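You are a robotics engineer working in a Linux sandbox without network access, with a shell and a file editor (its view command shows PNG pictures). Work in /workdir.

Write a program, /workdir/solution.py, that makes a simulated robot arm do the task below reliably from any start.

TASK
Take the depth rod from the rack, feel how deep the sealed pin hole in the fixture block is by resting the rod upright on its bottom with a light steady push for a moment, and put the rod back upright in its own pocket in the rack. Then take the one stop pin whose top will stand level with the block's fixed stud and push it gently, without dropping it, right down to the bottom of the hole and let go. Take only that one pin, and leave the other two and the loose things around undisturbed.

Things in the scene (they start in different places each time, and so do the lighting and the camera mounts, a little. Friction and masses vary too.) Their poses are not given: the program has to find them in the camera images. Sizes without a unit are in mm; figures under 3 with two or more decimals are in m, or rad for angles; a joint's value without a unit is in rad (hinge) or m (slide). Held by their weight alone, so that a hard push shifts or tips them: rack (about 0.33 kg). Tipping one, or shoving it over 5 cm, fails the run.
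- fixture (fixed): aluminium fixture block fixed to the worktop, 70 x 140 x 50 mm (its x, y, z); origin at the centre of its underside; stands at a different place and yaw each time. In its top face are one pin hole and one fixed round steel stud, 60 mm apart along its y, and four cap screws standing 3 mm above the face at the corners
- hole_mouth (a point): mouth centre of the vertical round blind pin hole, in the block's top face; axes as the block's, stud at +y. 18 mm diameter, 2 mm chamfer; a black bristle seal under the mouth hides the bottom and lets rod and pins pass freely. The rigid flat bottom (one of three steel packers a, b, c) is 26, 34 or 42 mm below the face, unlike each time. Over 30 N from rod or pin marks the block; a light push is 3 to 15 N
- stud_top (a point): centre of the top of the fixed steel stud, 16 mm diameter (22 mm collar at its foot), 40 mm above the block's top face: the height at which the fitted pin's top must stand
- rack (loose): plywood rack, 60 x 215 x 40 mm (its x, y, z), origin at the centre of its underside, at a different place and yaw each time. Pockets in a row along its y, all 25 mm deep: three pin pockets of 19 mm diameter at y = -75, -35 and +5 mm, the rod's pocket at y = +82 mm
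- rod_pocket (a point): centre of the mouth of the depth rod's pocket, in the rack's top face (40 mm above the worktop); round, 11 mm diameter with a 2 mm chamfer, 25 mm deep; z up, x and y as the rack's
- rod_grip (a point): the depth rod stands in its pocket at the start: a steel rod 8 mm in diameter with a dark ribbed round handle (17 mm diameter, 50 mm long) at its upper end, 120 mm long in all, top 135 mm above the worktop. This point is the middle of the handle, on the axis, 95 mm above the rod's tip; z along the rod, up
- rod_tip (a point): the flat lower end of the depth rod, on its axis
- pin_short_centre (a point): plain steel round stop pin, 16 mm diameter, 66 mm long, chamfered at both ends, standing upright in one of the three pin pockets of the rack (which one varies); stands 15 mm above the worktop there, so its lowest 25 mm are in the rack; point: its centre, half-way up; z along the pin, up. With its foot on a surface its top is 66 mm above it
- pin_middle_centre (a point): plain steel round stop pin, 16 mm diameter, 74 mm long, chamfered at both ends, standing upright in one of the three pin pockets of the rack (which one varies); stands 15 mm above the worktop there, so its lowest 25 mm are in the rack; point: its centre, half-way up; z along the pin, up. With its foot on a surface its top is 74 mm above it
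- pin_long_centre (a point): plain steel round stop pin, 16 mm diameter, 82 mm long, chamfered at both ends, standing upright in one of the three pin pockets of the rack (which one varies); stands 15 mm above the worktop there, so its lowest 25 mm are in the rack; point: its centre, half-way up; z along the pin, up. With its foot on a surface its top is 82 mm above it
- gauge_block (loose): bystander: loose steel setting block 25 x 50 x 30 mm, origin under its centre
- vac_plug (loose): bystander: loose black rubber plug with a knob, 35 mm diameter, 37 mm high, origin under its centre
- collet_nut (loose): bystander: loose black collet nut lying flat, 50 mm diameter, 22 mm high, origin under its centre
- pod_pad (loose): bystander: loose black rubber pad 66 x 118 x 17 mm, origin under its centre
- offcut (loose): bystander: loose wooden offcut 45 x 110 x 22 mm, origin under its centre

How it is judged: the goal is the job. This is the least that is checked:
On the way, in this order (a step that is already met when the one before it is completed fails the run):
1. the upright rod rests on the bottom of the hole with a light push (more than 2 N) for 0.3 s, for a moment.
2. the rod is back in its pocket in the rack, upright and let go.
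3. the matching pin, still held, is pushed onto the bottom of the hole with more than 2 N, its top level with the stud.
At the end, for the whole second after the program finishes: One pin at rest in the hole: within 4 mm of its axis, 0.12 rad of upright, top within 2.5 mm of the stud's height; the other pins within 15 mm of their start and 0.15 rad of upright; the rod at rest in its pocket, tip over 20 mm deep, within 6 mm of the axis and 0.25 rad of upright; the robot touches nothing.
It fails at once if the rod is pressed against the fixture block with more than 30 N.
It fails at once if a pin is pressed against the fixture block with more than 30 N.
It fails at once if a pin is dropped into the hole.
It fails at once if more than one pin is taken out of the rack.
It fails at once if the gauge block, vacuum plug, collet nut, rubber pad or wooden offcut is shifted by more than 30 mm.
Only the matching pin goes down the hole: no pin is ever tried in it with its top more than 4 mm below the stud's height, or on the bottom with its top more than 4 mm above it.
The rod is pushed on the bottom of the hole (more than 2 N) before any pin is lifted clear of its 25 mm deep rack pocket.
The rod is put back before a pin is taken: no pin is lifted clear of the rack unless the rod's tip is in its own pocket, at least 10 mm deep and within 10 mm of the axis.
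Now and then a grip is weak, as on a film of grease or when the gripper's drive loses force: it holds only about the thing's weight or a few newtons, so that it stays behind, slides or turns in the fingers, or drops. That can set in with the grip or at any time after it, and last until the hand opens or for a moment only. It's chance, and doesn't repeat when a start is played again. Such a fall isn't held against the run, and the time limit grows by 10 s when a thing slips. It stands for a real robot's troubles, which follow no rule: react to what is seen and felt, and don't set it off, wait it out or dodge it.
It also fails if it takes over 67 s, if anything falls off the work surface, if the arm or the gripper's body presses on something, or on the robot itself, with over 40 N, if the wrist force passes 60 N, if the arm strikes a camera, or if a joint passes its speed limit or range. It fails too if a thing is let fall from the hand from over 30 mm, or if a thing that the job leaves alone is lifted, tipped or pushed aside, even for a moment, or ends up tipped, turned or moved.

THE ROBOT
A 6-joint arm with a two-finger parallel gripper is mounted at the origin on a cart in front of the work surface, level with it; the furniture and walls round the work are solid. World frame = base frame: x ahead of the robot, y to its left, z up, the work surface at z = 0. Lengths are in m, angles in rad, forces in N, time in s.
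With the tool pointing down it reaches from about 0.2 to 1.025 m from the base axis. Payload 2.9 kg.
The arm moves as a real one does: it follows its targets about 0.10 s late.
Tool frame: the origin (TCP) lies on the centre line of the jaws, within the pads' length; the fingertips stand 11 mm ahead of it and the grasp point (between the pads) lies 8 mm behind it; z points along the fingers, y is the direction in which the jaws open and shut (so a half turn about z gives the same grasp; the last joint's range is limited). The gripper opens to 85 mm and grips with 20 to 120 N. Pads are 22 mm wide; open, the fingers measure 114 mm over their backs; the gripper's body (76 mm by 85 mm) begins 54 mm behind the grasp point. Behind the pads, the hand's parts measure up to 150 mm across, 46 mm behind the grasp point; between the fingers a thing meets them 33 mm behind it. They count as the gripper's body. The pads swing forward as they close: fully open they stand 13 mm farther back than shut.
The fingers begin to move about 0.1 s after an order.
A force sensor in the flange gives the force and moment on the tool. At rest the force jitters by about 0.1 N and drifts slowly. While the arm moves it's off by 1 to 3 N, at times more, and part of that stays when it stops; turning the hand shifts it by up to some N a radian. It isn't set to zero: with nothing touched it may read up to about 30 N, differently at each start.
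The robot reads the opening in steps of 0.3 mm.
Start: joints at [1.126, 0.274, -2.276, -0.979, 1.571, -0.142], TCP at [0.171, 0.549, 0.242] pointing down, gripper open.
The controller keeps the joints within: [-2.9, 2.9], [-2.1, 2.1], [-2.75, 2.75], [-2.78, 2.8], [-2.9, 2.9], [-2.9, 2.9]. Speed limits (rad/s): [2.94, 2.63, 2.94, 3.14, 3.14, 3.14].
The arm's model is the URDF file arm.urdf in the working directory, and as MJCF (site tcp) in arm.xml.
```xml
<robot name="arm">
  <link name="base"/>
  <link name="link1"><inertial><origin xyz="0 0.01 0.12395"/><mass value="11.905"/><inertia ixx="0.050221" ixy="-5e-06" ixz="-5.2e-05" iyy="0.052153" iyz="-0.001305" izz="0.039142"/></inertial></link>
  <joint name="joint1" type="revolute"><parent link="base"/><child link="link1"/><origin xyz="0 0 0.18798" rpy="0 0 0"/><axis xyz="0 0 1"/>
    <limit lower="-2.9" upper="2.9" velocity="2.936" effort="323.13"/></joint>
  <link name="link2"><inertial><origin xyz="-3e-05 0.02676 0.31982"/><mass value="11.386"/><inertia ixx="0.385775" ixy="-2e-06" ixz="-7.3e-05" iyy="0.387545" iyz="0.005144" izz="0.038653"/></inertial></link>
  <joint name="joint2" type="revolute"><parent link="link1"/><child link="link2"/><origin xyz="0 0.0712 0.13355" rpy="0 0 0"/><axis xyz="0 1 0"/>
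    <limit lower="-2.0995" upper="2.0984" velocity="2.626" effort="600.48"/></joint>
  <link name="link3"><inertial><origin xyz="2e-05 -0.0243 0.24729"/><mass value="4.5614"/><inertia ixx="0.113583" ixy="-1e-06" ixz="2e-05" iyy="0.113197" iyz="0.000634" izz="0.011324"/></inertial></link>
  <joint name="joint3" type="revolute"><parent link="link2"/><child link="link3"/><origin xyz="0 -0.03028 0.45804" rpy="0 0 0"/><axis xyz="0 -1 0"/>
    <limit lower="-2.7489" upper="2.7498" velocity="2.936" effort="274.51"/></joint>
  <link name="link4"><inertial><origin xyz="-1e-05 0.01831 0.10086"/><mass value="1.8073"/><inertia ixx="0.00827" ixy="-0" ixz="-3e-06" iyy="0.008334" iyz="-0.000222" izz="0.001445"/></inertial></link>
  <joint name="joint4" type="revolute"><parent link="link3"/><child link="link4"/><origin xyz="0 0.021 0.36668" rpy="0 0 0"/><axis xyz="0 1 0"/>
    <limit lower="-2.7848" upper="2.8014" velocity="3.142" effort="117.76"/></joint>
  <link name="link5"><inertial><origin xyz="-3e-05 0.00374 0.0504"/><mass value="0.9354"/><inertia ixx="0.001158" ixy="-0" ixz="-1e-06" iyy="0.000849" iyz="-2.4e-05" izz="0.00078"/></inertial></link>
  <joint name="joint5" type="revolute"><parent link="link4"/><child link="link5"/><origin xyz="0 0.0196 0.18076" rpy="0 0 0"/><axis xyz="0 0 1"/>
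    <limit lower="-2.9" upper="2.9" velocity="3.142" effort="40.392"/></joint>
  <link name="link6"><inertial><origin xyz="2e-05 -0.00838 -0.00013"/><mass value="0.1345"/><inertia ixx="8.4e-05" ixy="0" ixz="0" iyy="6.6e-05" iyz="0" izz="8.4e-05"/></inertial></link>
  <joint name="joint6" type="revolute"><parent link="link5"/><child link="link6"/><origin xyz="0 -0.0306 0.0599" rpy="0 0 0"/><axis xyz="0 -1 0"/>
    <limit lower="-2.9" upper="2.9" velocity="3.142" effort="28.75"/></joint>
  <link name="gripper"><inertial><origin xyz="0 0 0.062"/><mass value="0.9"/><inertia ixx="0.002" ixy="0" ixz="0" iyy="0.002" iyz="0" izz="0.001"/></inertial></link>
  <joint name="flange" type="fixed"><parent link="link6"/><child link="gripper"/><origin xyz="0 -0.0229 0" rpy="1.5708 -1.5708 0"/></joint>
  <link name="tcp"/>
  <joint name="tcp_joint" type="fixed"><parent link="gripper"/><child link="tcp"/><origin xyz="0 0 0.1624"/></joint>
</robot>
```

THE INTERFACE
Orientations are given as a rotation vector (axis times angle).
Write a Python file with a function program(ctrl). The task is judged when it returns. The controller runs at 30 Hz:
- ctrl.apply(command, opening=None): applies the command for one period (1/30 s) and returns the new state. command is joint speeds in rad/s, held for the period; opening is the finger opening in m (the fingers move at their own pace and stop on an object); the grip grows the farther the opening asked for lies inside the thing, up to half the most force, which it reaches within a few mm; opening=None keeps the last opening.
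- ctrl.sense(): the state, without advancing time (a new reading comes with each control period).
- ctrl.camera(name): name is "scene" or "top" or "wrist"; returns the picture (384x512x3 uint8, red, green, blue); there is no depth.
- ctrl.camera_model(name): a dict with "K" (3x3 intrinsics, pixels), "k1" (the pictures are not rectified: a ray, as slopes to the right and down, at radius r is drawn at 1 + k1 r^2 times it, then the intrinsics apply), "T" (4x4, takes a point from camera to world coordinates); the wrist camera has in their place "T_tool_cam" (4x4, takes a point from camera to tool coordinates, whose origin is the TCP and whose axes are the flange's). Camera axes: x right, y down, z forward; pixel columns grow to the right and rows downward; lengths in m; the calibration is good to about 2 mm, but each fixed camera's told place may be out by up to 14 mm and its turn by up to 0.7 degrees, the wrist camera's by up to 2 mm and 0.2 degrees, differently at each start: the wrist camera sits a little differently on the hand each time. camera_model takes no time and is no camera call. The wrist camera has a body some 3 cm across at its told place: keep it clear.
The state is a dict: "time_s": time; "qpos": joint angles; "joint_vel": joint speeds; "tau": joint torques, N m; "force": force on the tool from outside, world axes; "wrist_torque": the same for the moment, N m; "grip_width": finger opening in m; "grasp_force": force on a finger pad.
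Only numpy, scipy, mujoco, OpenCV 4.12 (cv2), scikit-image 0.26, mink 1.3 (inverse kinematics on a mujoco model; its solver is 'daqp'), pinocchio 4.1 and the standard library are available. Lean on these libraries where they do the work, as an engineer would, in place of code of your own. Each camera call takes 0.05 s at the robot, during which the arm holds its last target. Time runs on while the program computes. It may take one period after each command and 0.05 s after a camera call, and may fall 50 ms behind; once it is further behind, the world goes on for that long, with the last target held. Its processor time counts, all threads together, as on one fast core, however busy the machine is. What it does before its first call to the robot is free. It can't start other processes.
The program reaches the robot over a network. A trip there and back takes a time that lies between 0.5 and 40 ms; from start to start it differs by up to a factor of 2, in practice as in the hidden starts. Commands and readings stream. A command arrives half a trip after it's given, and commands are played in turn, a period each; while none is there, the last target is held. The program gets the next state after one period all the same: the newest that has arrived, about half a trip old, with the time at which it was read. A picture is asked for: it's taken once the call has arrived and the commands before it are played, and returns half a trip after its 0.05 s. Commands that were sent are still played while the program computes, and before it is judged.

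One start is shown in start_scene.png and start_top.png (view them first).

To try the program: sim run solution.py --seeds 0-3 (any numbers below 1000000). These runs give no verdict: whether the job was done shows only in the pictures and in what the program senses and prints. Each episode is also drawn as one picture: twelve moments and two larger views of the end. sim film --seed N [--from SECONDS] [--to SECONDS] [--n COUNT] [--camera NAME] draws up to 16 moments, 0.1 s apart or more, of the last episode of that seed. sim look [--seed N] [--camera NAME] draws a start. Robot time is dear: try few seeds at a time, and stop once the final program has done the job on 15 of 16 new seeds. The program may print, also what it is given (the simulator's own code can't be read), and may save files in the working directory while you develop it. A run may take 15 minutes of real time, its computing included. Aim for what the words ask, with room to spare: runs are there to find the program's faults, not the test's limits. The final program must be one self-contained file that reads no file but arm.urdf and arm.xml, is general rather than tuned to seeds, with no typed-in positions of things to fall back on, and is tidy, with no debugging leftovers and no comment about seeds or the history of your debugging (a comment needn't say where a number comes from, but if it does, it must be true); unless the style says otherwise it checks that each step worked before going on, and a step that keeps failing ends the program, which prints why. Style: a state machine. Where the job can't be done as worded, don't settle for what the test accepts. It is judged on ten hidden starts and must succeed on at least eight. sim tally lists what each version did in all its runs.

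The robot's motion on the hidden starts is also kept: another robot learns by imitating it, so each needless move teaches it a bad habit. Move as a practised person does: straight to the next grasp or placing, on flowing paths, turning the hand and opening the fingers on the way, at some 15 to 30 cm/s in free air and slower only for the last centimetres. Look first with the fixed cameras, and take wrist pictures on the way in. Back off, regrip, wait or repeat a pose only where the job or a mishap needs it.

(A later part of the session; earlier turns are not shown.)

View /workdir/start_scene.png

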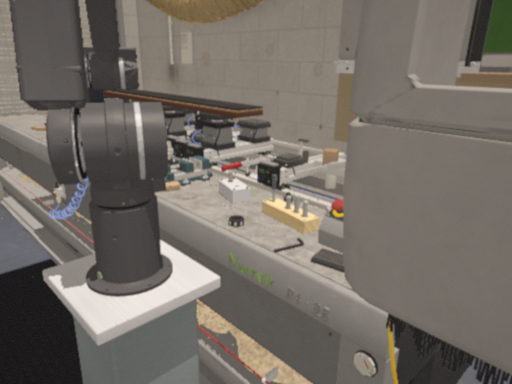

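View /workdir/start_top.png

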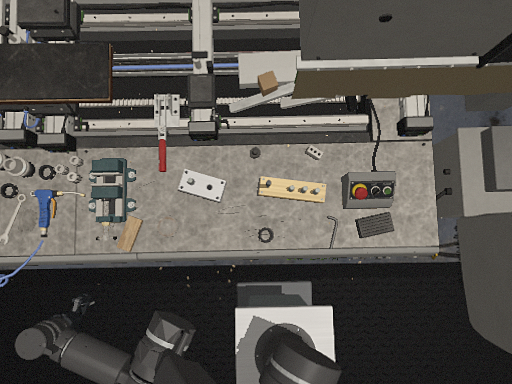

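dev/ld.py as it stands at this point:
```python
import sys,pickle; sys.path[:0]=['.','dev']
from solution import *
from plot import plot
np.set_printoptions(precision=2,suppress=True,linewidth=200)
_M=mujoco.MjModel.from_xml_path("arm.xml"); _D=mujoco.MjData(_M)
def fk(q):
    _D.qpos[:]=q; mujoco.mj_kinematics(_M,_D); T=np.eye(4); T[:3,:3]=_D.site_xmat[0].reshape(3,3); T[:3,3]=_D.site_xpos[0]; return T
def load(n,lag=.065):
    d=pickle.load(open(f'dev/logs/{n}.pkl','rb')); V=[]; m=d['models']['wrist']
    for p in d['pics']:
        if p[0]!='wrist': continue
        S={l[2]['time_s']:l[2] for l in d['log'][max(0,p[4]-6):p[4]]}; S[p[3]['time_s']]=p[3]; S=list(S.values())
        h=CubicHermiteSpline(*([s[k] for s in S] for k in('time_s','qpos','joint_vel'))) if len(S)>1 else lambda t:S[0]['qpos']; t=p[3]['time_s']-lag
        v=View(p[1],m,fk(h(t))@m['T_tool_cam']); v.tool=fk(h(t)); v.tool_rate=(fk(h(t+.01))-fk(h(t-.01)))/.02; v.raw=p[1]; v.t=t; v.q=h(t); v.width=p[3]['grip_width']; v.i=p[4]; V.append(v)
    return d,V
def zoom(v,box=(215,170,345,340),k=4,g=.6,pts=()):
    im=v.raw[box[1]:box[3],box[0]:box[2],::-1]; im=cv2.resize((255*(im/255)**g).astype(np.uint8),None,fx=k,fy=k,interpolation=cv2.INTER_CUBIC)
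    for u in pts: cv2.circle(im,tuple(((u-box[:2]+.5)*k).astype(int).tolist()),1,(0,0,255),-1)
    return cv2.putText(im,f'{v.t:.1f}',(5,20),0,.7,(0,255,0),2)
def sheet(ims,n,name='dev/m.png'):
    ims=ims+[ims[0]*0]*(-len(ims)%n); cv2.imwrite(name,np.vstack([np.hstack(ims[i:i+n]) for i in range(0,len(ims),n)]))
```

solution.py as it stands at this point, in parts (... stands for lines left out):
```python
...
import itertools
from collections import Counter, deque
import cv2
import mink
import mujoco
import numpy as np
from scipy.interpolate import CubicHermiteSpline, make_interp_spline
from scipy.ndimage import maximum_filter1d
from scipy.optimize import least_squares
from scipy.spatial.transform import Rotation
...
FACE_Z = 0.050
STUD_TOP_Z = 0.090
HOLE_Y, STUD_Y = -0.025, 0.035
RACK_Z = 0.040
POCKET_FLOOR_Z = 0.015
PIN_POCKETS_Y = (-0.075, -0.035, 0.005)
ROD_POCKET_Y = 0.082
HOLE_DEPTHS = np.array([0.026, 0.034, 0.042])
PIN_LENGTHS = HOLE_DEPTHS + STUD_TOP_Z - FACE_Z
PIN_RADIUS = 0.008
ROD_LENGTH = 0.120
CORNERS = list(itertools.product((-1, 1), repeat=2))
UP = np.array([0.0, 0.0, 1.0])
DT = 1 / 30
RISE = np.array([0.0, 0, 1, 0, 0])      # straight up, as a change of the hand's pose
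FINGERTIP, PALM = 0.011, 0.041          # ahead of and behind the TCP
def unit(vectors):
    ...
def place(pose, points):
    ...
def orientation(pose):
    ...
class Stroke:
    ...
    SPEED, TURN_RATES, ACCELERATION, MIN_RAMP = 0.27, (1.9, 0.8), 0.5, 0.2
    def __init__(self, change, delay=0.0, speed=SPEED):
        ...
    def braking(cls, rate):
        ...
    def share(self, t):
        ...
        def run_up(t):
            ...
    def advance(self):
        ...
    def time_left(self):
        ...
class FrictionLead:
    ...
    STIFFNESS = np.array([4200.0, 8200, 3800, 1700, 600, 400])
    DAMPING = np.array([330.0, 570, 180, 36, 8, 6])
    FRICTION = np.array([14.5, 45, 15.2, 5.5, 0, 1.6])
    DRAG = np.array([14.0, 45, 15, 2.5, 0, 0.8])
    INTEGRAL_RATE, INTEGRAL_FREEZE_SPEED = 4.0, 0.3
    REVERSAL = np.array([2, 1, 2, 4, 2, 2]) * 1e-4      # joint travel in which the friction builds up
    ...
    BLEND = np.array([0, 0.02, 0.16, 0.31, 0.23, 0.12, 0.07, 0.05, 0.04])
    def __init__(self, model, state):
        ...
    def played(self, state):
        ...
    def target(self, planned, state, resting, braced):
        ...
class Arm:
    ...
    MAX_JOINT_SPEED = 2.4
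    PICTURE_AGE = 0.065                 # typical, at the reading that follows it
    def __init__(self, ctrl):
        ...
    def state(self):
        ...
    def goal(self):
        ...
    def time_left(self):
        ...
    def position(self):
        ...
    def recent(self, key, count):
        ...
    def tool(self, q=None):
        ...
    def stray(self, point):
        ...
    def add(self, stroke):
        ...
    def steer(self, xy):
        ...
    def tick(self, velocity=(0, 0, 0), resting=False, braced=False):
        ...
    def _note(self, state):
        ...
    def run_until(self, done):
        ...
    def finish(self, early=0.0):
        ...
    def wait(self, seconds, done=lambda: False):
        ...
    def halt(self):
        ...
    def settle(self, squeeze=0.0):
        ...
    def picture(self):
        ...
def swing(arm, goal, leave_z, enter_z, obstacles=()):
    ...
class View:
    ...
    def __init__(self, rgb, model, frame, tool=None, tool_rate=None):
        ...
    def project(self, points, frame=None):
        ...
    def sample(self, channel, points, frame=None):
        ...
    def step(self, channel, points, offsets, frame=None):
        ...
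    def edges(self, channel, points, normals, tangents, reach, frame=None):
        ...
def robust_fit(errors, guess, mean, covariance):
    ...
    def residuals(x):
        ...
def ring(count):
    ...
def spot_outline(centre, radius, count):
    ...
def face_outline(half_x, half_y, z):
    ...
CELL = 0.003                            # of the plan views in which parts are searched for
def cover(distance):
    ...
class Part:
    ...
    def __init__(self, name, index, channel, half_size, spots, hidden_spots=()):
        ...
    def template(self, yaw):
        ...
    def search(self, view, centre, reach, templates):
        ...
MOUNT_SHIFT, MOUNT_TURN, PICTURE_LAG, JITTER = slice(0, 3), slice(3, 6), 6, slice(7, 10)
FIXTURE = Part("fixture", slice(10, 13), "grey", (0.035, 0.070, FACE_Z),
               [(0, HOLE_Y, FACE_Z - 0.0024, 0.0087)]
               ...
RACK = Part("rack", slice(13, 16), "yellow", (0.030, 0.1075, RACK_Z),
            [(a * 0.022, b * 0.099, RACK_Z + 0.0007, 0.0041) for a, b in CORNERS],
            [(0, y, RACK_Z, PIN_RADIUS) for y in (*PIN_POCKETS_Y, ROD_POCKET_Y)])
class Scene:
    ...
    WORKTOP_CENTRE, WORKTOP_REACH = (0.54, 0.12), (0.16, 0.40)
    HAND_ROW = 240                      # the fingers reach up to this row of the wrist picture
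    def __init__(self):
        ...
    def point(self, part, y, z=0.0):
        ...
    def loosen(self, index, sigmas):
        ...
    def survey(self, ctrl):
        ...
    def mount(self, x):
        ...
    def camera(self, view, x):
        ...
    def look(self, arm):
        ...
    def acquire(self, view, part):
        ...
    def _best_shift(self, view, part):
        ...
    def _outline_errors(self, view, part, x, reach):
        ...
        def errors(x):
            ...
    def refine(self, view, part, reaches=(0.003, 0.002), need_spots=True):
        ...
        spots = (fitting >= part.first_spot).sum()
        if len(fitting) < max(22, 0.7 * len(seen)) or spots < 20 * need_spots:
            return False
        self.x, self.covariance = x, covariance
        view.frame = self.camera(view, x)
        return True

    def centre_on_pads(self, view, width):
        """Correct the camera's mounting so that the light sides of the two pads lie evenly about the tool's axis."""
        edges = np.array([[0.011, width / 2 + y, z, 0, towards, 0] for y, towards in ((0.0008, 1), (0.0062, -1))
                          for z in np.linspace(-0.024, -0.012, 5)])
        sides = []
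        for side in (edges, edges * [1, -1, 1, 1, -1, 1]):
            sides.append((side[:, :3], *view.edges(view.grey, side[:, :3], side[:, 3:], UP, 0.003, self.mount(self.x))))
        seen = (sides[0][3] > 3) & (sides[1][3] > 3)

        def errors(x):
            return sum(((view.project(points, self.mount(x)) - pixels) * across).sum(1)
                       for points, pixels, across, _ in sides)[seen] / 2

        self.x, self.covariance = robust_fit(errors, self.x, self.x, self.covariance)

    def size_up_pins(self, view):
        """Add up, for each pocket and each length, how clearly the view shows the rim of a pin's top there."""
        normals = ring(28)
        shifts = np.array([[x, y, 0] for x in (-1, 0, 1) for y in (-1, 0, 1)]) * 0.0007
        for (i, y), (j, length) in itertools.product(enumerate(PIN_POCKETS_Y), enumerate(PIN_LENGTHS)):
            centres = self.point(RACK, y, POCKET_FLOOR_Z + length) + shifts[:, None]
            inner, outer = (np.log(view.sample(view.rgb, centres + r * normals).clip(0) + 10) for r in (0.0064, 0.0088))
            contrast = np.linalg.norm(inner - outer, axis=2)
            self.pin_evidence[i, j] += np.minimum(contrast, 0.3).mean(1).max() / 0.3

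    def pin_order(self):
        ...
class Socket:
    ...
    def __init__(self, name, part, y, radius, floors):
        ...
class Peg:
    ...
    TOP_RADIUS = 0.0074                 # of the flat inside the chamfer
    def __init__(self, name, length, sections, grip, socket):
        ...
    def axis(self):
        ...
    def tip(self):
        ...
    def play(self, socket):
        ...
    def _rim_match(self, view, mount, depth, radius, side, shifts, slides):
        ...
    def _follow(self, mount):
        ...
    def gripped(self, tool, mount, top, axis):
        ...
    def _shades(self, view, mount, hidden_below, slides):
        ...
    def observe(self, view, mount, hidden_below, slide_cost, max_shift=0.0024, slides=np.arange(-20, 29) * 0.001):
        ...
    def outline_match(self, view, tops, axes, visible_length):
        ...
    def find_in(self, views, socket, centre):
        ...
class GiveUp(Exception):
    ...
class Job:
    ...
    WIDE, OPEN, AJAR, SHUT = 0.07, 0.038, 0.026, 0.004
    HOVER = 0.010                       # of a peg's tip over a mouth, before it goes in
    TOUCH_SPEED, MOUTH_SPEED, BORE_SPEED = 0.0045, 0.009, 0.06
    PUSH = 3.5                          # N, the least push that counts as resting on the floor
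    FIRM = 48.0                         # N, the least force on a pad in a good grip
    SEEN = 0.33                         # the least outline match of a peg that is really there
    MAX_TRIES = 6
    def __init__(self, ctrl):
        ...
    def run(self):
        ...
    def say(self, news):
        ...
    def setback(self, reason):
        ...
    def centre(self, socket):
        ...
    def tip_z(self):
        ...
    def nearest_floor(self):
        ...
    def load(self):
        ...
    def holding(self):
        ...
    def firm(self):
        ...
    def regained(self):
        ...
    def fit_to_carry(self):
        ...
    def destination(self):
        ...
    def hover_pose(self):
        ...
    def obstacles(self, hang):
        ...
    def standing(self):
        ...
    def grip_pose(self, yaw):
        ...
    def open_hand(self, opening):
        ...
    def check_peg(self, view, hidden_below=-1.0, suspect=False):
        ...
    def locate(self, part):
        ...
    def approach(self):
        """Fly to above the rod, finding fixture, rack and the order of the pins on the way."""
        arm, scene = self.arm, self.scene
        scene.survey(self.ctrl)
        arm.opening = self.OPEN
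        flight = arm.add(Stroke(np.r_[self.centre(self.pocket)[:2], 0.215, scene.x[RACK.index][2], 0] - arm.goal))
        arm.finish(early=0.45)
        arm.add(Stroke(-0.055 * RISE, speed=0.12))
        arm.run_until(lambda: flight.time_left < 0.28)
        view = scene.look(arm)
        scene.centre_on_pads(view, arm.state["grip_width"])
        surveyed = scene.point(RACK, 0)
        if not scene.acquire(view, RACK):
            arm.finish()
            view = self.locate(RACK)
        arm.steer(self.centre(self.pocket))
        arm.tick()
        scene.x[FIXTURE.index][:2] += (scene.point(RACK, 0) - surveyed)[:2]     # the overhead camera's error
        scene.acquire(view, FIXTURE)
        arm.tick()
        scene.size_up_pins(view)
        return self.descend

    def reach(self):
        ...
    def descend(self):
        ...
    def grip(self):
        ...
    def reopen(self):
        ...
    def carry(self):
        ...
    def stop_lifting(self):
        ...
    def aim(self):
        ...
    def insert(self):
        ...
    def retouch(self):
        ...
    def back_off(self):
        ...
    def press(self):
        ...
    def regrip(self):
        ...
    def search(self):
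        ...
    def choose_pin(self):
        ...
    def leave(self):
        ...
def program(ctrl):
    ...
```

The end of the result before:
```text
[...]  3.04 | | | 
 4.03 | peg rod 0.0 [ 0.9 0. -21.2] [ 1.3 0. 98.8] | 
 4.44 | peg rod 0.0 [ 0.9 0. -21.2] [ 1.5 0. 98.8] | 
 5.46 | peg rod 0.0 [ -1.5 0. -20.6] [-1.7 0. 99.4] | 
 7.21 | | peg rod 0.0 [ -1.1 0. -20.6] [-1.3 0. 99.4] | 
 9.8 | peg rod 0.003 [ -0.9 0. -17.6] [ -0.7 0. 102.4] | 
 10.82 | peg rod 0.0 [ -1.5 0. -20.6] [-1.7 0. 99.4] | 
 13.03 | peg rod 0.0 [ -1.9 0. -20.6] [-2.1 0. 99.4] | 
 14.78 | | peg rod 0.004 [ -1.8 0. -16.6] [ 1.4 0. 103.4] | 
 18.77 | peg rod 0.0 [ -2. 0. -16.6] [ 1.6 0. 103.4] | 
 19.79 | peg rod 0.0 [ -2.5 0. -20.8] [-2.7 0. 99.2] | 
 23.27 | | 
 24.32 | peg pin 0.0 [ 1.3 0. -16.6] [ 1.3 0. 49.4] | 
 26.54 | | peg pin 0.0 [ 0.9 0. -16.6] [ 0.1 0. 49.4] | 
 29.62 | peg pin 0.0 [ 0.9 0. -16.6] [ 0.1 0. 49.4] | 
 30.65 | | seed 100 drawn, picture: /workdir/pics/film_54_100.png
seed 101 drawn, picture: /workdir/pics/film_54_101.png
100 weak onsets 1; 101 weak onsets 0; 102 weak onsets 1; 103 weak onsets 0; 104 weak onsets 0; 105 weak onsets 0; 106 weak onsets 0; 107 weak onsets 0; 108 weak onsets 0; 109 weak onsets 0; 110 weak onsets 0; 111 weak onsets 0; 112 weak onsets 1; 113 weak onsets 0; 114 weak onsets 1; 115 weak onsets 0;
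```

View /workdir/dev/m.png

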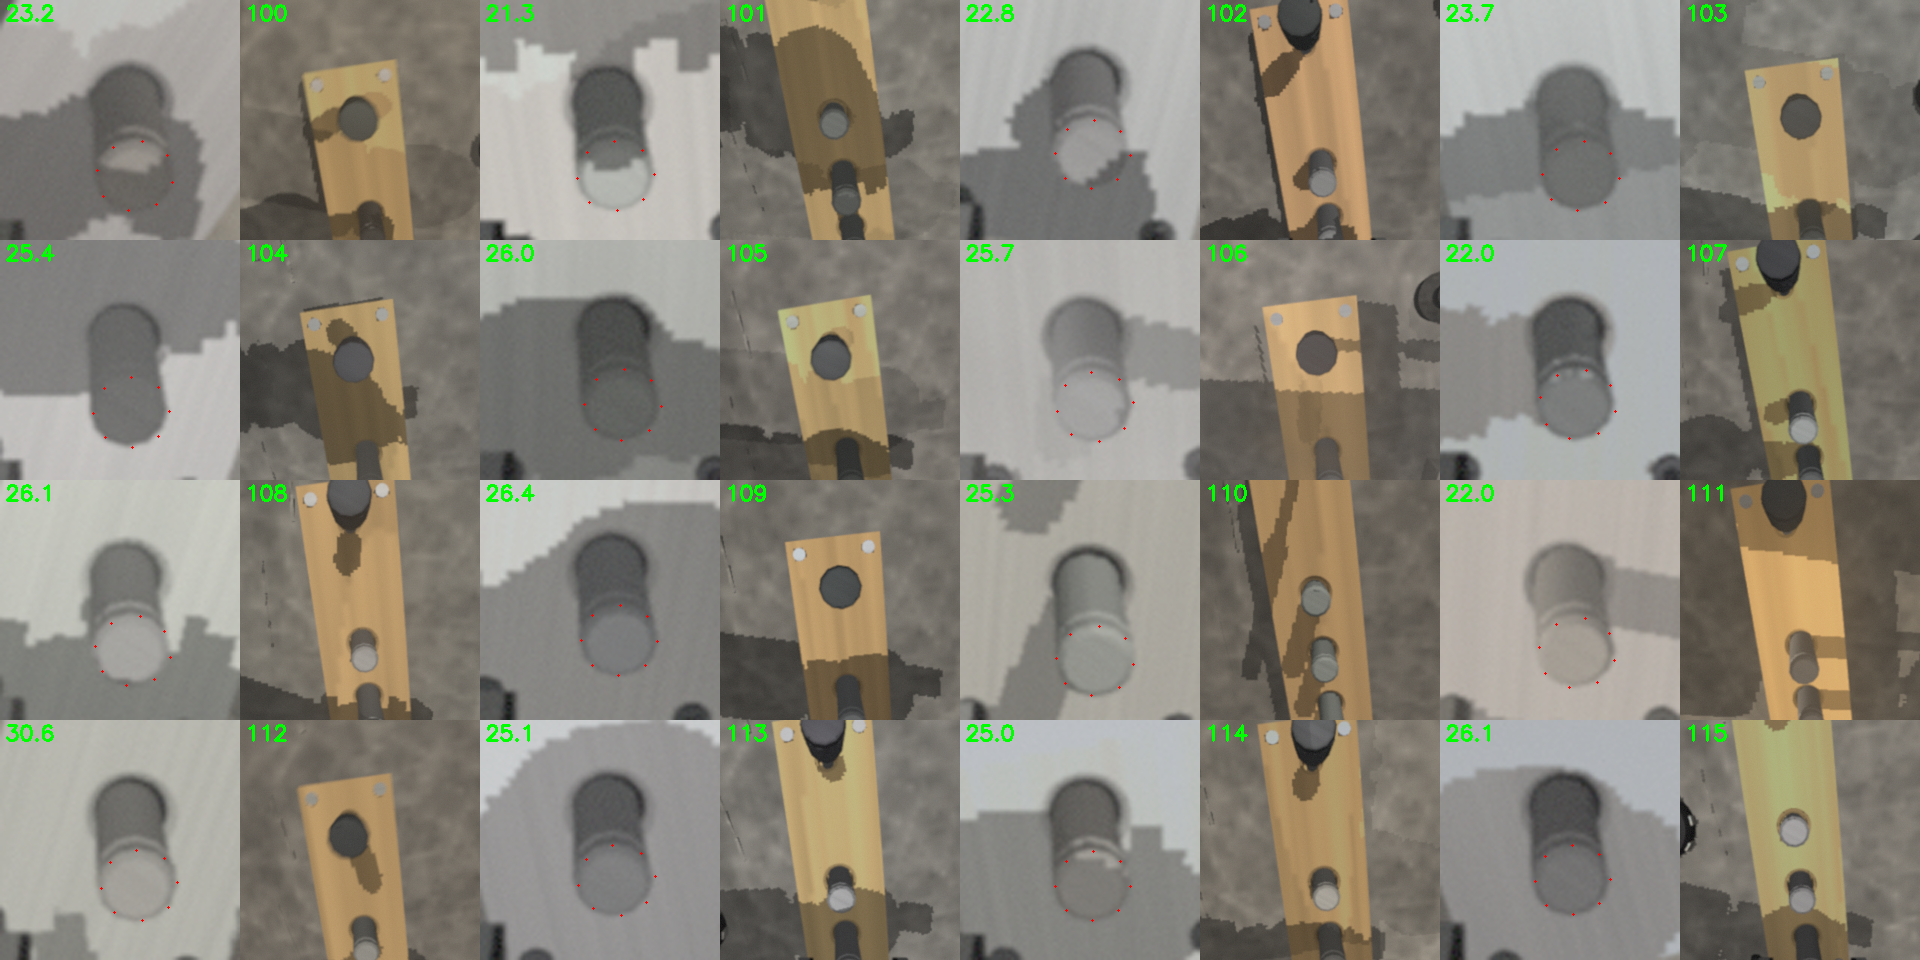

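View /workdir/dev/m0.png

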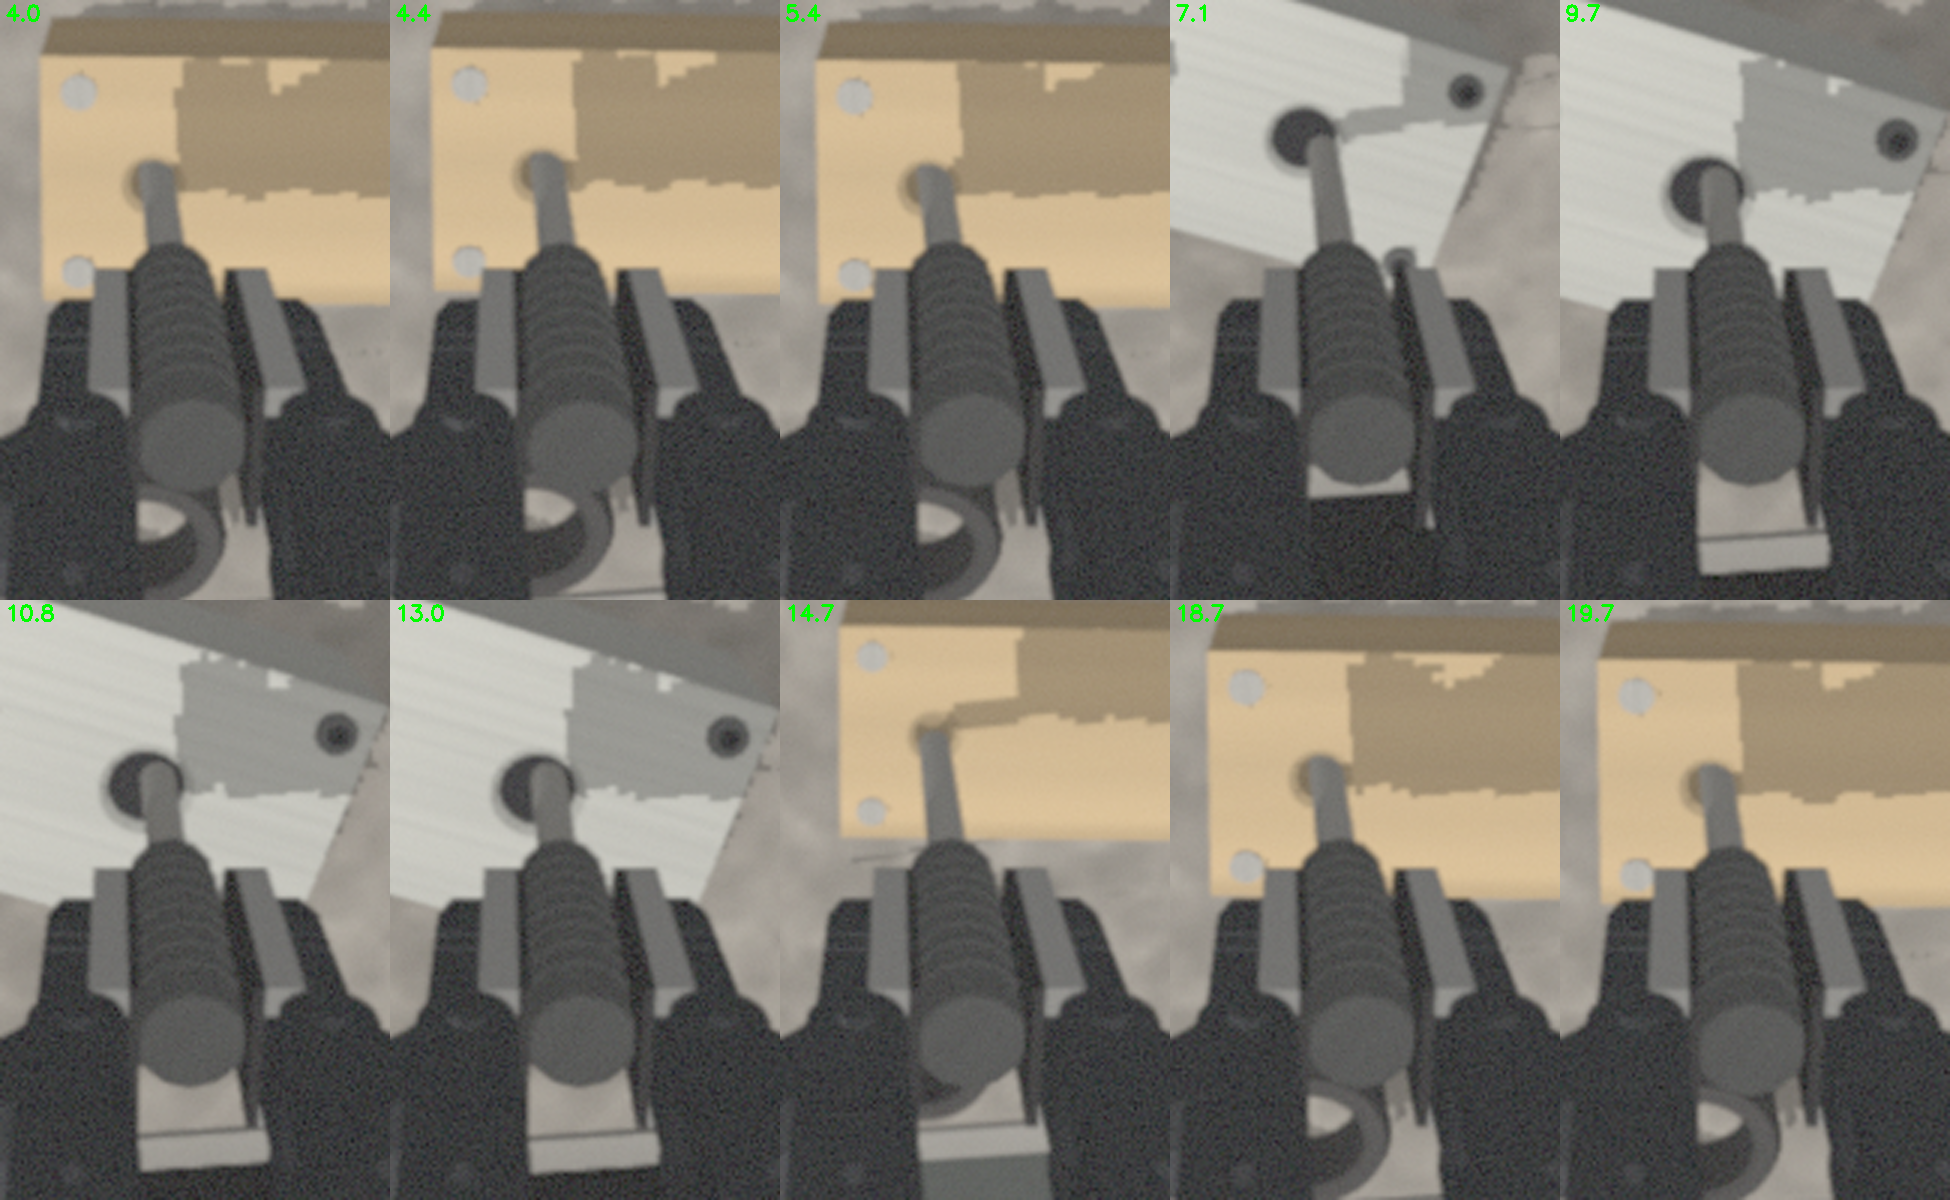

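```bash
cd /workdir; cat > dev/a12.py <<'E'
from ld import *
np.set_printoptions(precision=1); ims=[]
for n in [*range(6,26),30,31,32,33,34,35,*range(100,116)]:
    d,V=load(n); S=Scene.__new__(Scene); S.x=np.zeros(16); S.covariance=np.diag(np.r_[[0.002]*3,[0.007]*3,0.025,np.ones(9)]**2); S.model=d['models']['wrist']; v=V[0]
    y=np.arange(-.035,.035,.0002); P=np.array([[[.011,a,z] for a in y] for z in np.linspace(.0,-.035,60)]); im=v.sample(v.rgb,P,S.mount(S.x)).clip(0,255)
    ims.append(cv2.putText((255*(im[...,::-1]/255)**.6).astype(np.uint8).copy(),str(n),(150,20),0,.5,(0,255,0)))
    r=S.centre_on_pads(v,v.width); xf=[t for t in d['trace'] if t[0]=='refine'][-1][3]/1e3
    u=lambda x:(np.linalg.inv(S.mount(x))@[0,0,0,1])[0]*1e3-8.6
    print(n,r,round(v.width*1e3,1),round(u(S.x),1),round(u(xf),1),end=' | ')
sheet(ims,4)
E
python dev/a12.py
```

View /workdir/dev/m.png

```text
6 None 37.9 1.5 1.5 | 7 None 37.9 0.3 0.4 | 8 None 37.9 0.1 0.2 | 9 None 37.9 1.7 1.8 | 10 None 37.9 -0.5 -0.3 | 11 None 37.9 1.2 1.5 | 12 None 37.9 0.9 0.8 | 13 None 37.9 1.9 2.0 | 14 None 37.9 1.3 1.4 | 15 None 37.9 -0.8 -0.8 | 16 None 37.9 0.5 0.6 | 17 None 37.9 0.7 0.7 | 18 None 37.9 1.0 1.2 | 19 None 37.9 -0.2 -0.1 | 20 None 37.9 1.0 1.0 | 21 None 37.9 1.0 1.0 | 22 None 37.9 1.0 1.2 | 23 None 37.9 1.0 1.1 | 24 None 37.9 -0.4 -0.6 | 25 None 37.9 -0.4 -0.3 | 30 None 37.9 0.9 0.9 | 31 None 37.9 -0.2 2.0 | 32 None 37.9 0.7 0.7 | 33 None 37.9 1.2 1.0 | 34 None 37.9 -0.1 0.2 | 35 None 37.9 1.1 1.3 | 100 None 37.9 0.6 0.7 | 101 None 37.9 0.9 1.1 | 102 None 37.9 0.6 0.7 | 103 None 37.9 1.6 1.8 | 104 None 37.9 0.2 0.4 | 105 None 37.9 1.1 2.1 | 106 None 37.9 1.2 1.2 | 107 None 37.9 1.4 1.4 | 108 None 37.9 0.5 0.7 | 109 None 37.9 0.8 1.5 | 110 None 37.9 0.8 0.9 | 111 None 37.9 1.2 1.3 | 112 None 37.9 -0.2 1.7 | 113 None 37.9 1.2 1.1 | 114 None 37.9 0.8 0.9 | 115 None 37.9 0.9 0.8 |
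```

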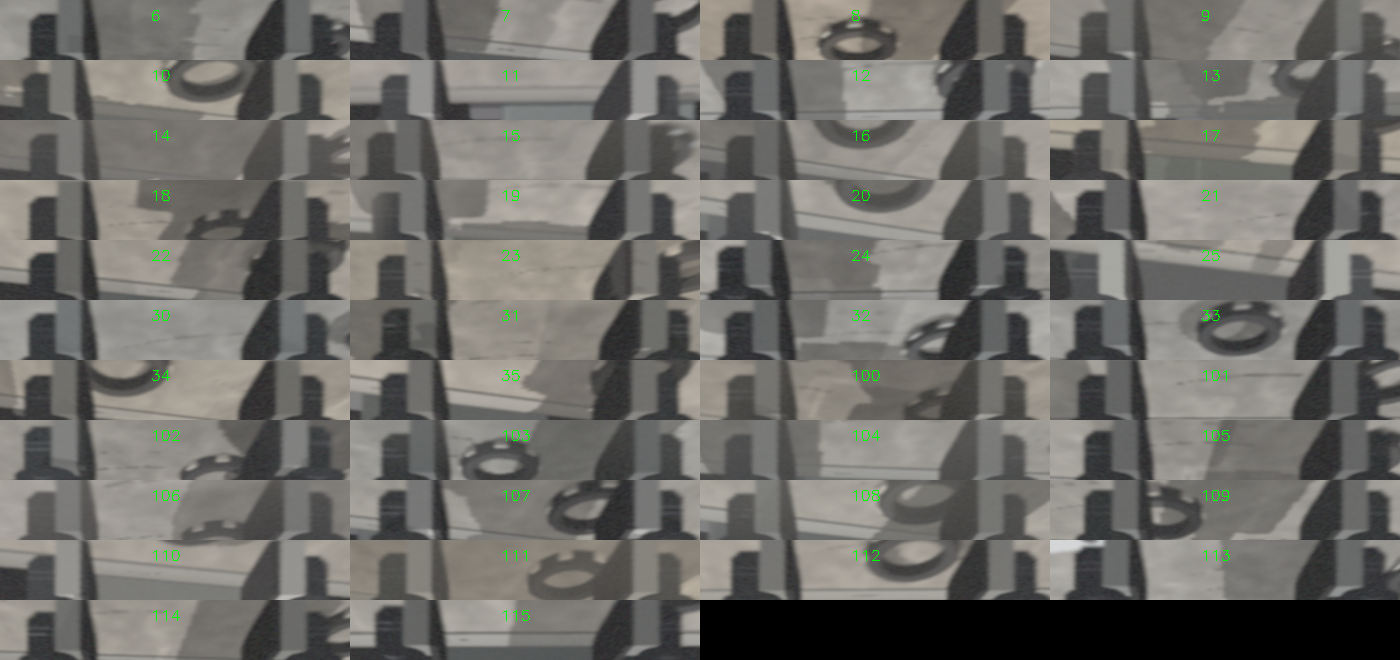

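```bash
cd /workdir; python - <<'E'
exec(open('dev/ed.py').read())
between("    def centre_on_pads","    def size_up_pins",'''    def _pad_errors(self, view, width, x, reach):
        right = np.array([[0.011, width / 2 + y, z, 0, towards, 0] for y, towards in ((0.0008, 1), (0.0062, -1))
                          for z in np.linspace(-0.026, -0.016, 5)])
        sides = [(side[:, :3], *view.edges(view.grey, side[:, :3], side[:, 3:], UP, reach, self.mount(x)))
                 for side in (right, right * [1, -1, 1, 1, -1, 1])]
        seen = np.all([rise > 3 for *_, rise in sides], axis=0)

        def errors(x):
            return sum(((view.project(points, self.mount(x)) - pixels) * across).sum(1)
                       for points, pixels, across, _ in sides)[seen] / 2

        return errors

    def centre_on_pads(self, view, width):
        """Correct the camera's mounting so that the light sides of the two pads lie evenly about
        the tool's axis; False, and nothing changed, if they are not found."""
        x = self.x
        for reach in (0.0055, 0.004):
            errors = self._pad_errors(view, width, x, reach)
            x, covariance = robust_fit(errors, x, self.x, self.covariance)
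        if (np.abs(errors(x)) < 0.7).sum() < 4:
            return False
        self.x, self.covariance = x, covariance
        return True

''')
rep('''        scene.centre_on_pads(view, arm.state["grip_width"])
''','''        while not scene.centre_on_pads(view, arm.state["grip_width"]):
            self.setback("the wrist camera does not find the finger pads")
            arm.wait(0.3)
            view = scene.look(arm)
''')
save()
E
python dev/a12.py; echo; awk 'length>120' solution.py; grep -n -i -e seed -e dbg -e 'print(' solution.py; python -m pyflakes solution.py 2>&1 | head -3
sim run solution.py --seeds 300-315 | tee dev/final.txt | grep -v drawn | sed 's/peaks (.*limit)://' | tr -s ' ' | tr '\n' ' ' | sed 's/seed /\nseed /g'; grep drawn dev/final.txt | head -1
```

```text
6 True 37.9 1.5 1.5 | 7 True 37.9 0.3 0.4 | 8 True 37.9 0.2 0.2 | 9 True 37.9 1.7 1.8 | 10 True 37.9 -0.4 -0.3 | 11 True 37.9 1.2 1.5 | 12 True 37.9 0.9 0.8 | 13 True 37.9 1.9 2.0 | 14 True 37.9 1.3 1.4 | 15 True 37.9 -0.8 -0.8 | 16 True 37.9 0.5 0.6 | 17 True 37.9 0.7 0.7 | 18 True 37.9 1.1 1.2 | 19 True 37.9 -0.2 -0.1 | 20 True 37.9 1.1 1.0 | 21 True 37.9 1.0 1.0 | 22 True 37.9 1.1 1.2 | 23 True 37.9 1.0 1.1 | 24 True 37.9 -0.4 -0.6 | 25 True 37.9 -0.4 -0.3 | 30 True 37.9 0.9 0.9 | 31 True 37.9 2.4 2.0 | 32 True 37.9 0.7 0.7 | 33 True 37.9 1.2 1.0 | 34 True 37.9 -0.0 0.2 | 35 True 37.9 1.2 1.3 | 100 True 37.9 0.6 0.7 | 101 True 37.9 1.0 1.1 | 102 True 37.9 0.6 0.7 | 103 True 37.9 1.6 1.8 | 104 True 37.9 0.2 0.4 | 105 True 37.9 2.7 2.1 | 106 True 37.9 1.2 1.2 | 107 True 37.9 1.4 1.4 | 108 True 37.9 0.5 0.7 | 109 True 37.9 2.7 1.5 | 110 True 37.9 0.8 0.9 | 111 True 37.9 1.2 1.3 | 112 True 37.9 2.0 1.7 | 113 True 37.9 1.2 1.1 | 114 True 37.9 0.8 0.9 | 115 True 37.9 0.9 0.8 | 
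726:        print(f"{self.arm.state['time_s']:.1f} s: {news}.")

seed 300: ran (25.12 s)  {'wrist_N': 10.82, 'joint_speed': 0.71}  printed:  10.0 s: the rod rests 33.9 mm down the hole, pushed with 10.4 N.  14.5 s: the rod rests 25.1 mm down the rod's pocket, pushed with 10.3 N.  14.7 s: taking the 74 mm pin.  22.8 s: the pin rests 34.0 mm down the hole, pushed with 11.8 N.  23.8 s: the pin is fitted. 
seed 301: ran (31.62 s)  {'wrist_N': 13.26, 'joint_speed': 0.69}  printed:  10.2 s: the rod rests 34.1 mm down the hole, pushed with 9.7 N.  14.6 s: the rod rests 25.1 mm down the rod's pocket, pushed with 8.9 N.  14.8 s: taking the 74 mm pin.  26.1 s: the pin has slid -1 mm in the fingers.  26.2 s: the pin gives way in the fingers.  29.3 s: the pin rests 34.0 mm down the hole, pushed with 13.7 N.  30.3 s: the pin is fitted. 
seed 302: ran (27.54 s)  {'wrist_N': 14.94, 'joint_speed': 0.7}  printed:  12.1 s: the rod rests 41.8 mm down the hole, pushed with 10.2 N.  16.8 s: the rod rests 25.1 mm down the rod's pocket, pushed with 10.5 N.  17.0 s: taking the 82 mm pin.  25.2 s: the pin rests 41.8 mm down the hole, pushed with 11.7 N.  26.2 s: the pin is fitted. 
seed 303: ran (26.1 s)  {'wrist_N': 12.31, 'joint_speed': 0.71}  printed:  8.7 s: the rod rests 26.0 mm down the hole, pushed with 11.5 N.  13.2 s: the rod rests 25.1 mm down the rod's pocket, pushed with 10.0 N.  13.3 s: taking the 66 mm pin.  19.2 s: the pin is blocked on its way into the hole.  23.8 s: the pin rests 26.1 mm down the hole, pushed with 12.7 N.  24.8 s: the pin is fitted. 
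seed 304: ran (27.14 s)  {'wrist_N': 12.34, 'joint_speed': 0.67}  printed:  11.9 s: the rod rests 41.9 mm down the hole, pushed with 10.2 N.  16.5 s: the rod rests 25.2 mm down the rod's pocket, pushed with 11.2 N.  16.7 s: taking the 82 mm pin.  24.8 s: the pin rests 41.8 mm down the hole, pushed with 11.4 N.  25.8 s: the pin is fitted. 
seed 305: ran (22.97 s)  {'wrist_N': 11.57, 'joint_speed': 0.66}  printed:  8.2 s: the rod rests 25.7 mm down the hole, pushed with 10.3 N.  12.6 s: the rod rests 25.1 mm down the rod's pocket, pushed with 10.7 N.  12.8 s: taking the 66 mm pin.  20.6 s: the pin rests 25.7 mm down the hole, pushed with 11.7 N.  21.7 s: the pin is fitted. 
seed 306: ran (24.84 s)  {'wrist_N': 13.51, 'joint_speed': 0.66}  printed:  10.1 s: the rod rests 34.2 mm down the hole, pushed with 11.5 N.  14.6 s: the rod rests 25.1 mm down the rod's pocket, pushed with 9.4 N.  14.8 s: taking the 74 mm pin.  22.5 s: the pin rests 34.2 mm down the hole, pushed with 14.1 N.  23.5 s: the pin is fitted. 
seed 307: ran (27.71 s)  {'wrist_N': 15.01, 'joint_speed': 0.72}  printed:  12.0 s: the rod rests 41.8 mm down the hole, pushed with 10.3 N.  16.7 s: the rod rests 25.1 mm down the rod's pocket, pushed with 10.6 N.  16.9 s: taking the 82 mm pin.  25.4 s: the pin rests 41.9 mm down the hole, pushed with 12.8 N.  26.4 s: the pin is fitted. 
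seed 308: ran (23.77 s)  {'wrist_N': 14.69, 'joint_speed': 0.72}  printed:  8.5 s: the rod rests 25.8 mm down the hole, pushed with 10.7 N.  13.1 s: the rod rests 25.1 mm down the rod's pocket, pushed with 10.5 N.  13.2 s: taking the 66 mm pin.  21.4 s: the pin rests 25.8 mm down the hole, pushed with 11.0 N.  22.5 s: the pin is fitted. 
seed 309: ran (26.52 s)  {'wrist_N': 11.48, 'joint_speed': 0.69}  printed:  11.8 s: the rod rests 42.0 mm down the hole, pushed with 10.6 N.  16.1 s: the rod rests 25.1 mm down the rod's pocket, pushed with 9.5 N.  16.4 s: taking the 82 mm pin.  24.2 s: the pin rests 41.9 mm down the hole, pushed with 12.3 N.  25.2 s: the pin is fitted. 
seed 310: ran (27.54 s)  {'wrist_N': 11.75, 'joint_speed': 0.69}  printed:  12.1 s: the rod rests 41.7 mm down the hole, pushed with 10.5 N.  16.8 s: the rod rests 25.1 mm down the rod's pocket, pushed with 10.5 N.  17.0 s: taking the 82 mm pin.  25.2 s: the pin rests 41.8 mm down the hole, pushed with 12.0 N.  26.2 s: the pin is fitted. 
seed 311: ran (26.62 s)  {'wrist_N': 11.68, 'joint_speed': 0.69}  printed:  11.7 s: the rod rests 41.9 mm down the hole, pushed with 10.0 N.  16.1 s: the rod rests 25.1 mm down the rod's pocket, pushed with 10.2 N.  16.4 s: taking the 82 mm pin.  24.3 s: the pin rests 41.9 mm down the hole, pushed with 12.2 N.  25.3 s: the pin is fitted. 
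seed 312: ran (23.54 s)  {'wrist_N': 13.31, 'joint_speed': 0.72}  printed:  8.4 s: the rod rests 25.9 mm down the hole, pushed with 9.8 N.  12.9 s: the rod rests 25.1 mm down the rod's pocket, pushed with 9.7 N.  13.1 s: taking the 66 mm pin.  21.2 s: the pin rests 26.0 mm down the hole, pushed with 11.5 N.  22.2 s: the pin is fitted. 
seed 313: ran (23.24 s)  {'wrist_N': 12.57, 'joint_speed': 0.69}  printed:  8.3 s: the rod rests 25.9 mm down the hole, pushed with 9.1 N.  12.8 s: the rod rests 25.2 mm down the rod's pocket, pushed with 10.5 N.  13.0 s: taking the 66 mm pin.  20.9 s: the pin rests 25.9 mm down the hole, pushed with 12.9 N.  21.9 s: the pin is fitted. 
seed 314: ran (27.16 s)  {'wrist_N': 9.5, 'joint_speed': 0.66}  printed:  11.9 s: the rod rests 41.7 mm down the hole, pushed with 8.8 N.  16.6 s: the rod rests 25.1 mm down the rod's pocket, pushed with 10.2 N.  16.8 s: taking the 82 mm pin.  24.8 s: the pin rests 41.7 mm down the hole, pushed with 10.1 N.  25.9 s: the pin is fitted. 
seed 315: ran (27.2 s)  {'wrist_N': 11.47, 'joint_speed': 0.68}  printed:  11.9 s: the rod rests 41.9 mm down the hole, pushed with 9.7 N.  16.6 s: the rod rests 25.1 mm down the rod's pocket, pushed with 10.4 N.  16.8 s: taking the 82 mm pin.  24.9 s: the pin rests 41.9 mm down the hole, pushed with 11.8 N.  25.9 s: the pin is fitted. 16 run seed 300 drawn, picture: /workdir/pics/film_70_300.png
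```

View /workdir/pics/film_70_301.png

```bash
cd /workdir; python -c "
import cv2;print(cv2.imread('pics/film_70_301.png').shape)"; sim tally | tail -30
```

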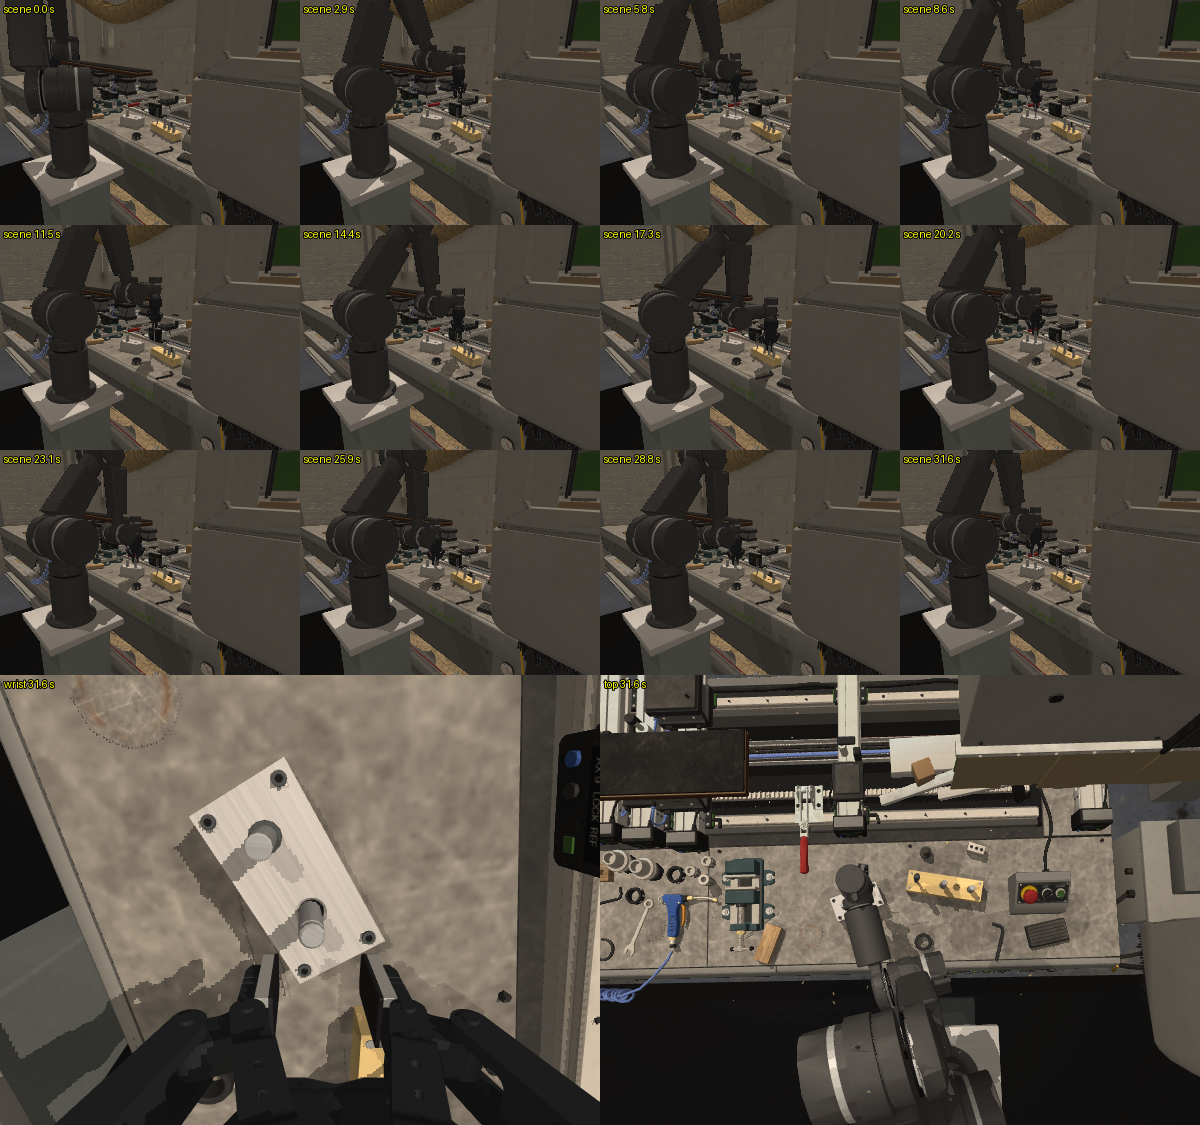

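```text
(1125, 1200, 3)
versions 1-7: 17 runs
version 8, dev/try.py: 12 runs, on seeds 14-25; peak wrist force 62 N, highest fall 0 mm, largest shift of a thing to be left alone 0 mm
version 9, dev/try.py: 1 runs, on seeds 19; peak wrist force 7 N, highest fall 0 mm, largest shift of a thing to be left alone 0 mm
version 10, dev/try.py: 1 runs, on seeds 30; peak wrist force 12 N, highest fall 1 mm, largest shift of a thing to be left alone 0 mm
version 11, dev/try.py: 1 runs, on seeds 31; peak wrist force 46 N, highest fall 6 mm, largest shift of a thing to be left alone 0 mm
version 12, dev/try.py: 1 runs, on seeds 32; peak wrist force 14 N, highest fall 12 mm, largest shift of a thing to be left alone 0 mm
version 13, dev/try.py: 1 runs, on seeds 33; peak wrist force 12 N, highest fall 6 mm, largest shift of a thing to be left alone 0 mm
version 14, dev/try.py: 1 runs, on seeds 31; peak wrist force 26 N, highest fall 8 mm, largest shift of a thing to be left alone 0 mm
version 15, dev/try.py: 1 runs, on seeds 32; peak wrist force 13 N, highest fall 12 mm, largest shift of a thing to be left alone 0 mm
version 16, dev/try.py: 1 runs, on seeds 34; peak wrist force 12 N, highest fall 14 mm, largest shift of a thing to be left alone 0 mm
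version 17, dev/try.py: 1 runs, on seeds 35; peak wrist force 13 N, highest fall 2 mm, largest shift of a thing to be left alone 0 mm
version 18, dev/try.py: 16 runs, on seeds 100-115; peak wrist force 14 N, highest fall 2 mm, largest shift of a thing to be left alone 0 mm
version 19, solution.py as it stands: 16 runs, on seeds 300-315; peak wrist force 15 N, highest fall 0 mm, largest shift of a thing to be left alone 0 mm
```

```bash
cd /workdir; python - <<'E'
import cv2,numpy as np
ims=[]
for n in range(300,316):
    im=cv2.imread(f'pics/film_70_{n}.png'); ims.append(cv2.putText(np.hstack([im[770:990,225:395],cv2.resize(im[825:945,860:1030],(312,220),interpolation=cv2.INTER_CUBIC)]),str(n),(5,20),0,.7,(0,255,0),2))
cv2.imwrite('dev/m.png',np.vstack([np.hstack(ims[i:i+4]) for i in range(0,16,4)]))
E
rm -rf __pycache__
```

View /workdir/dev/m.png

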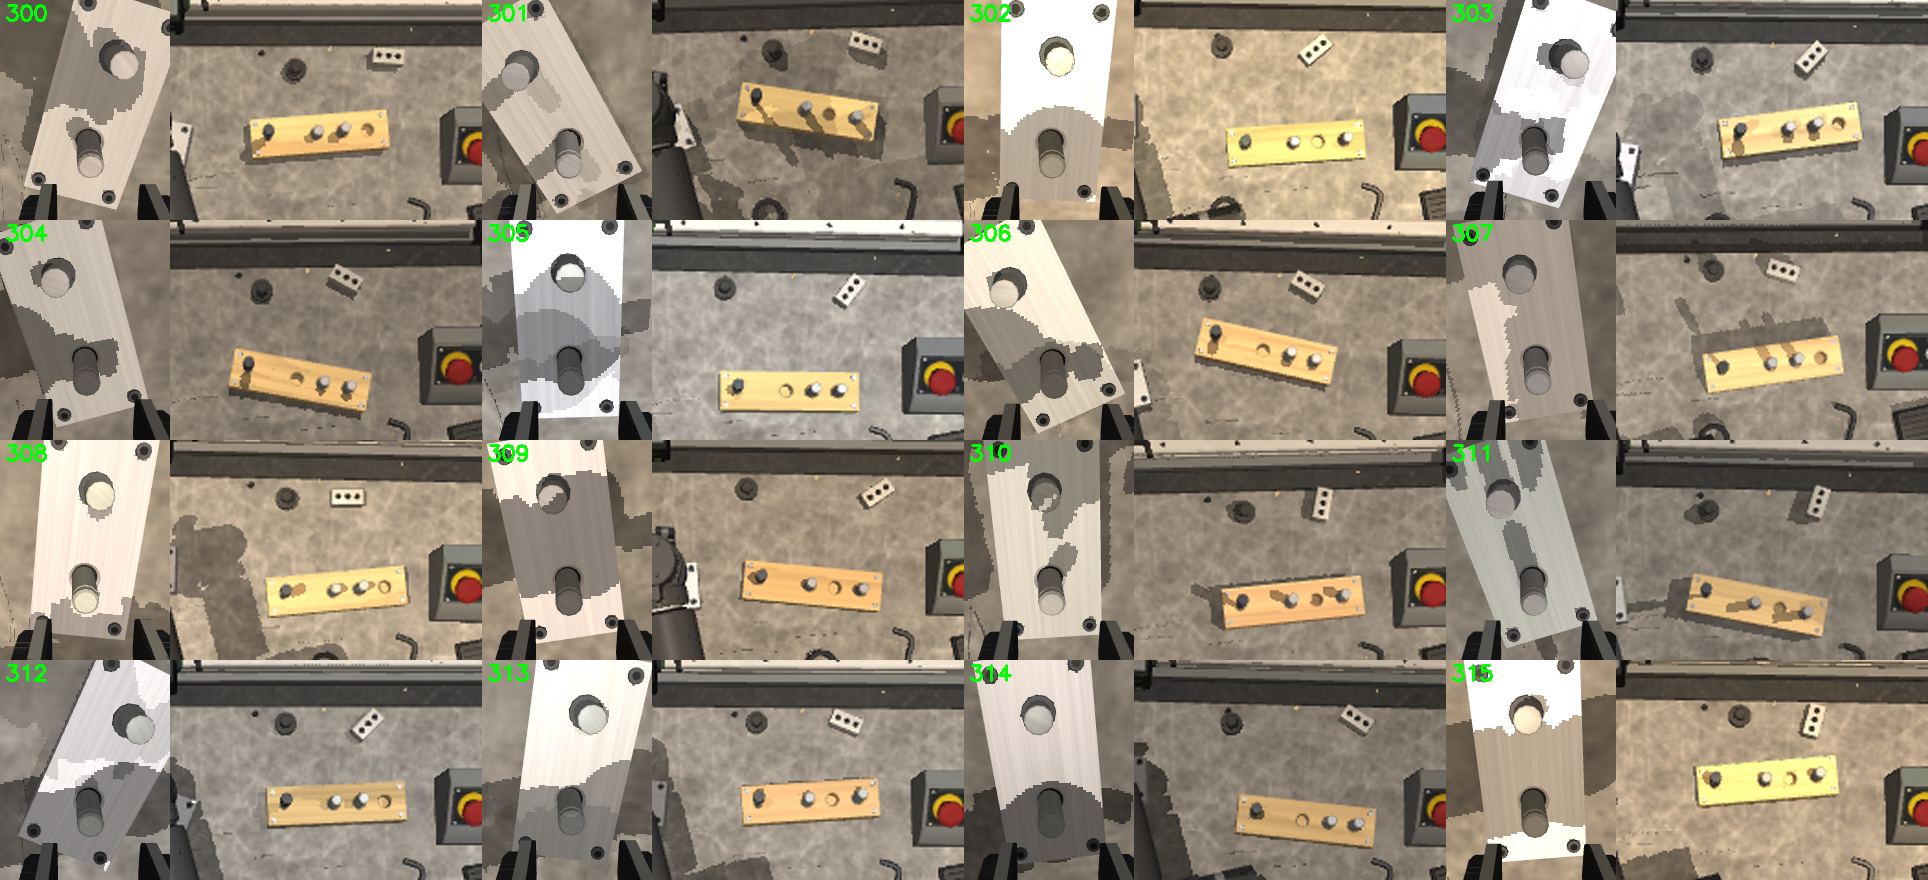

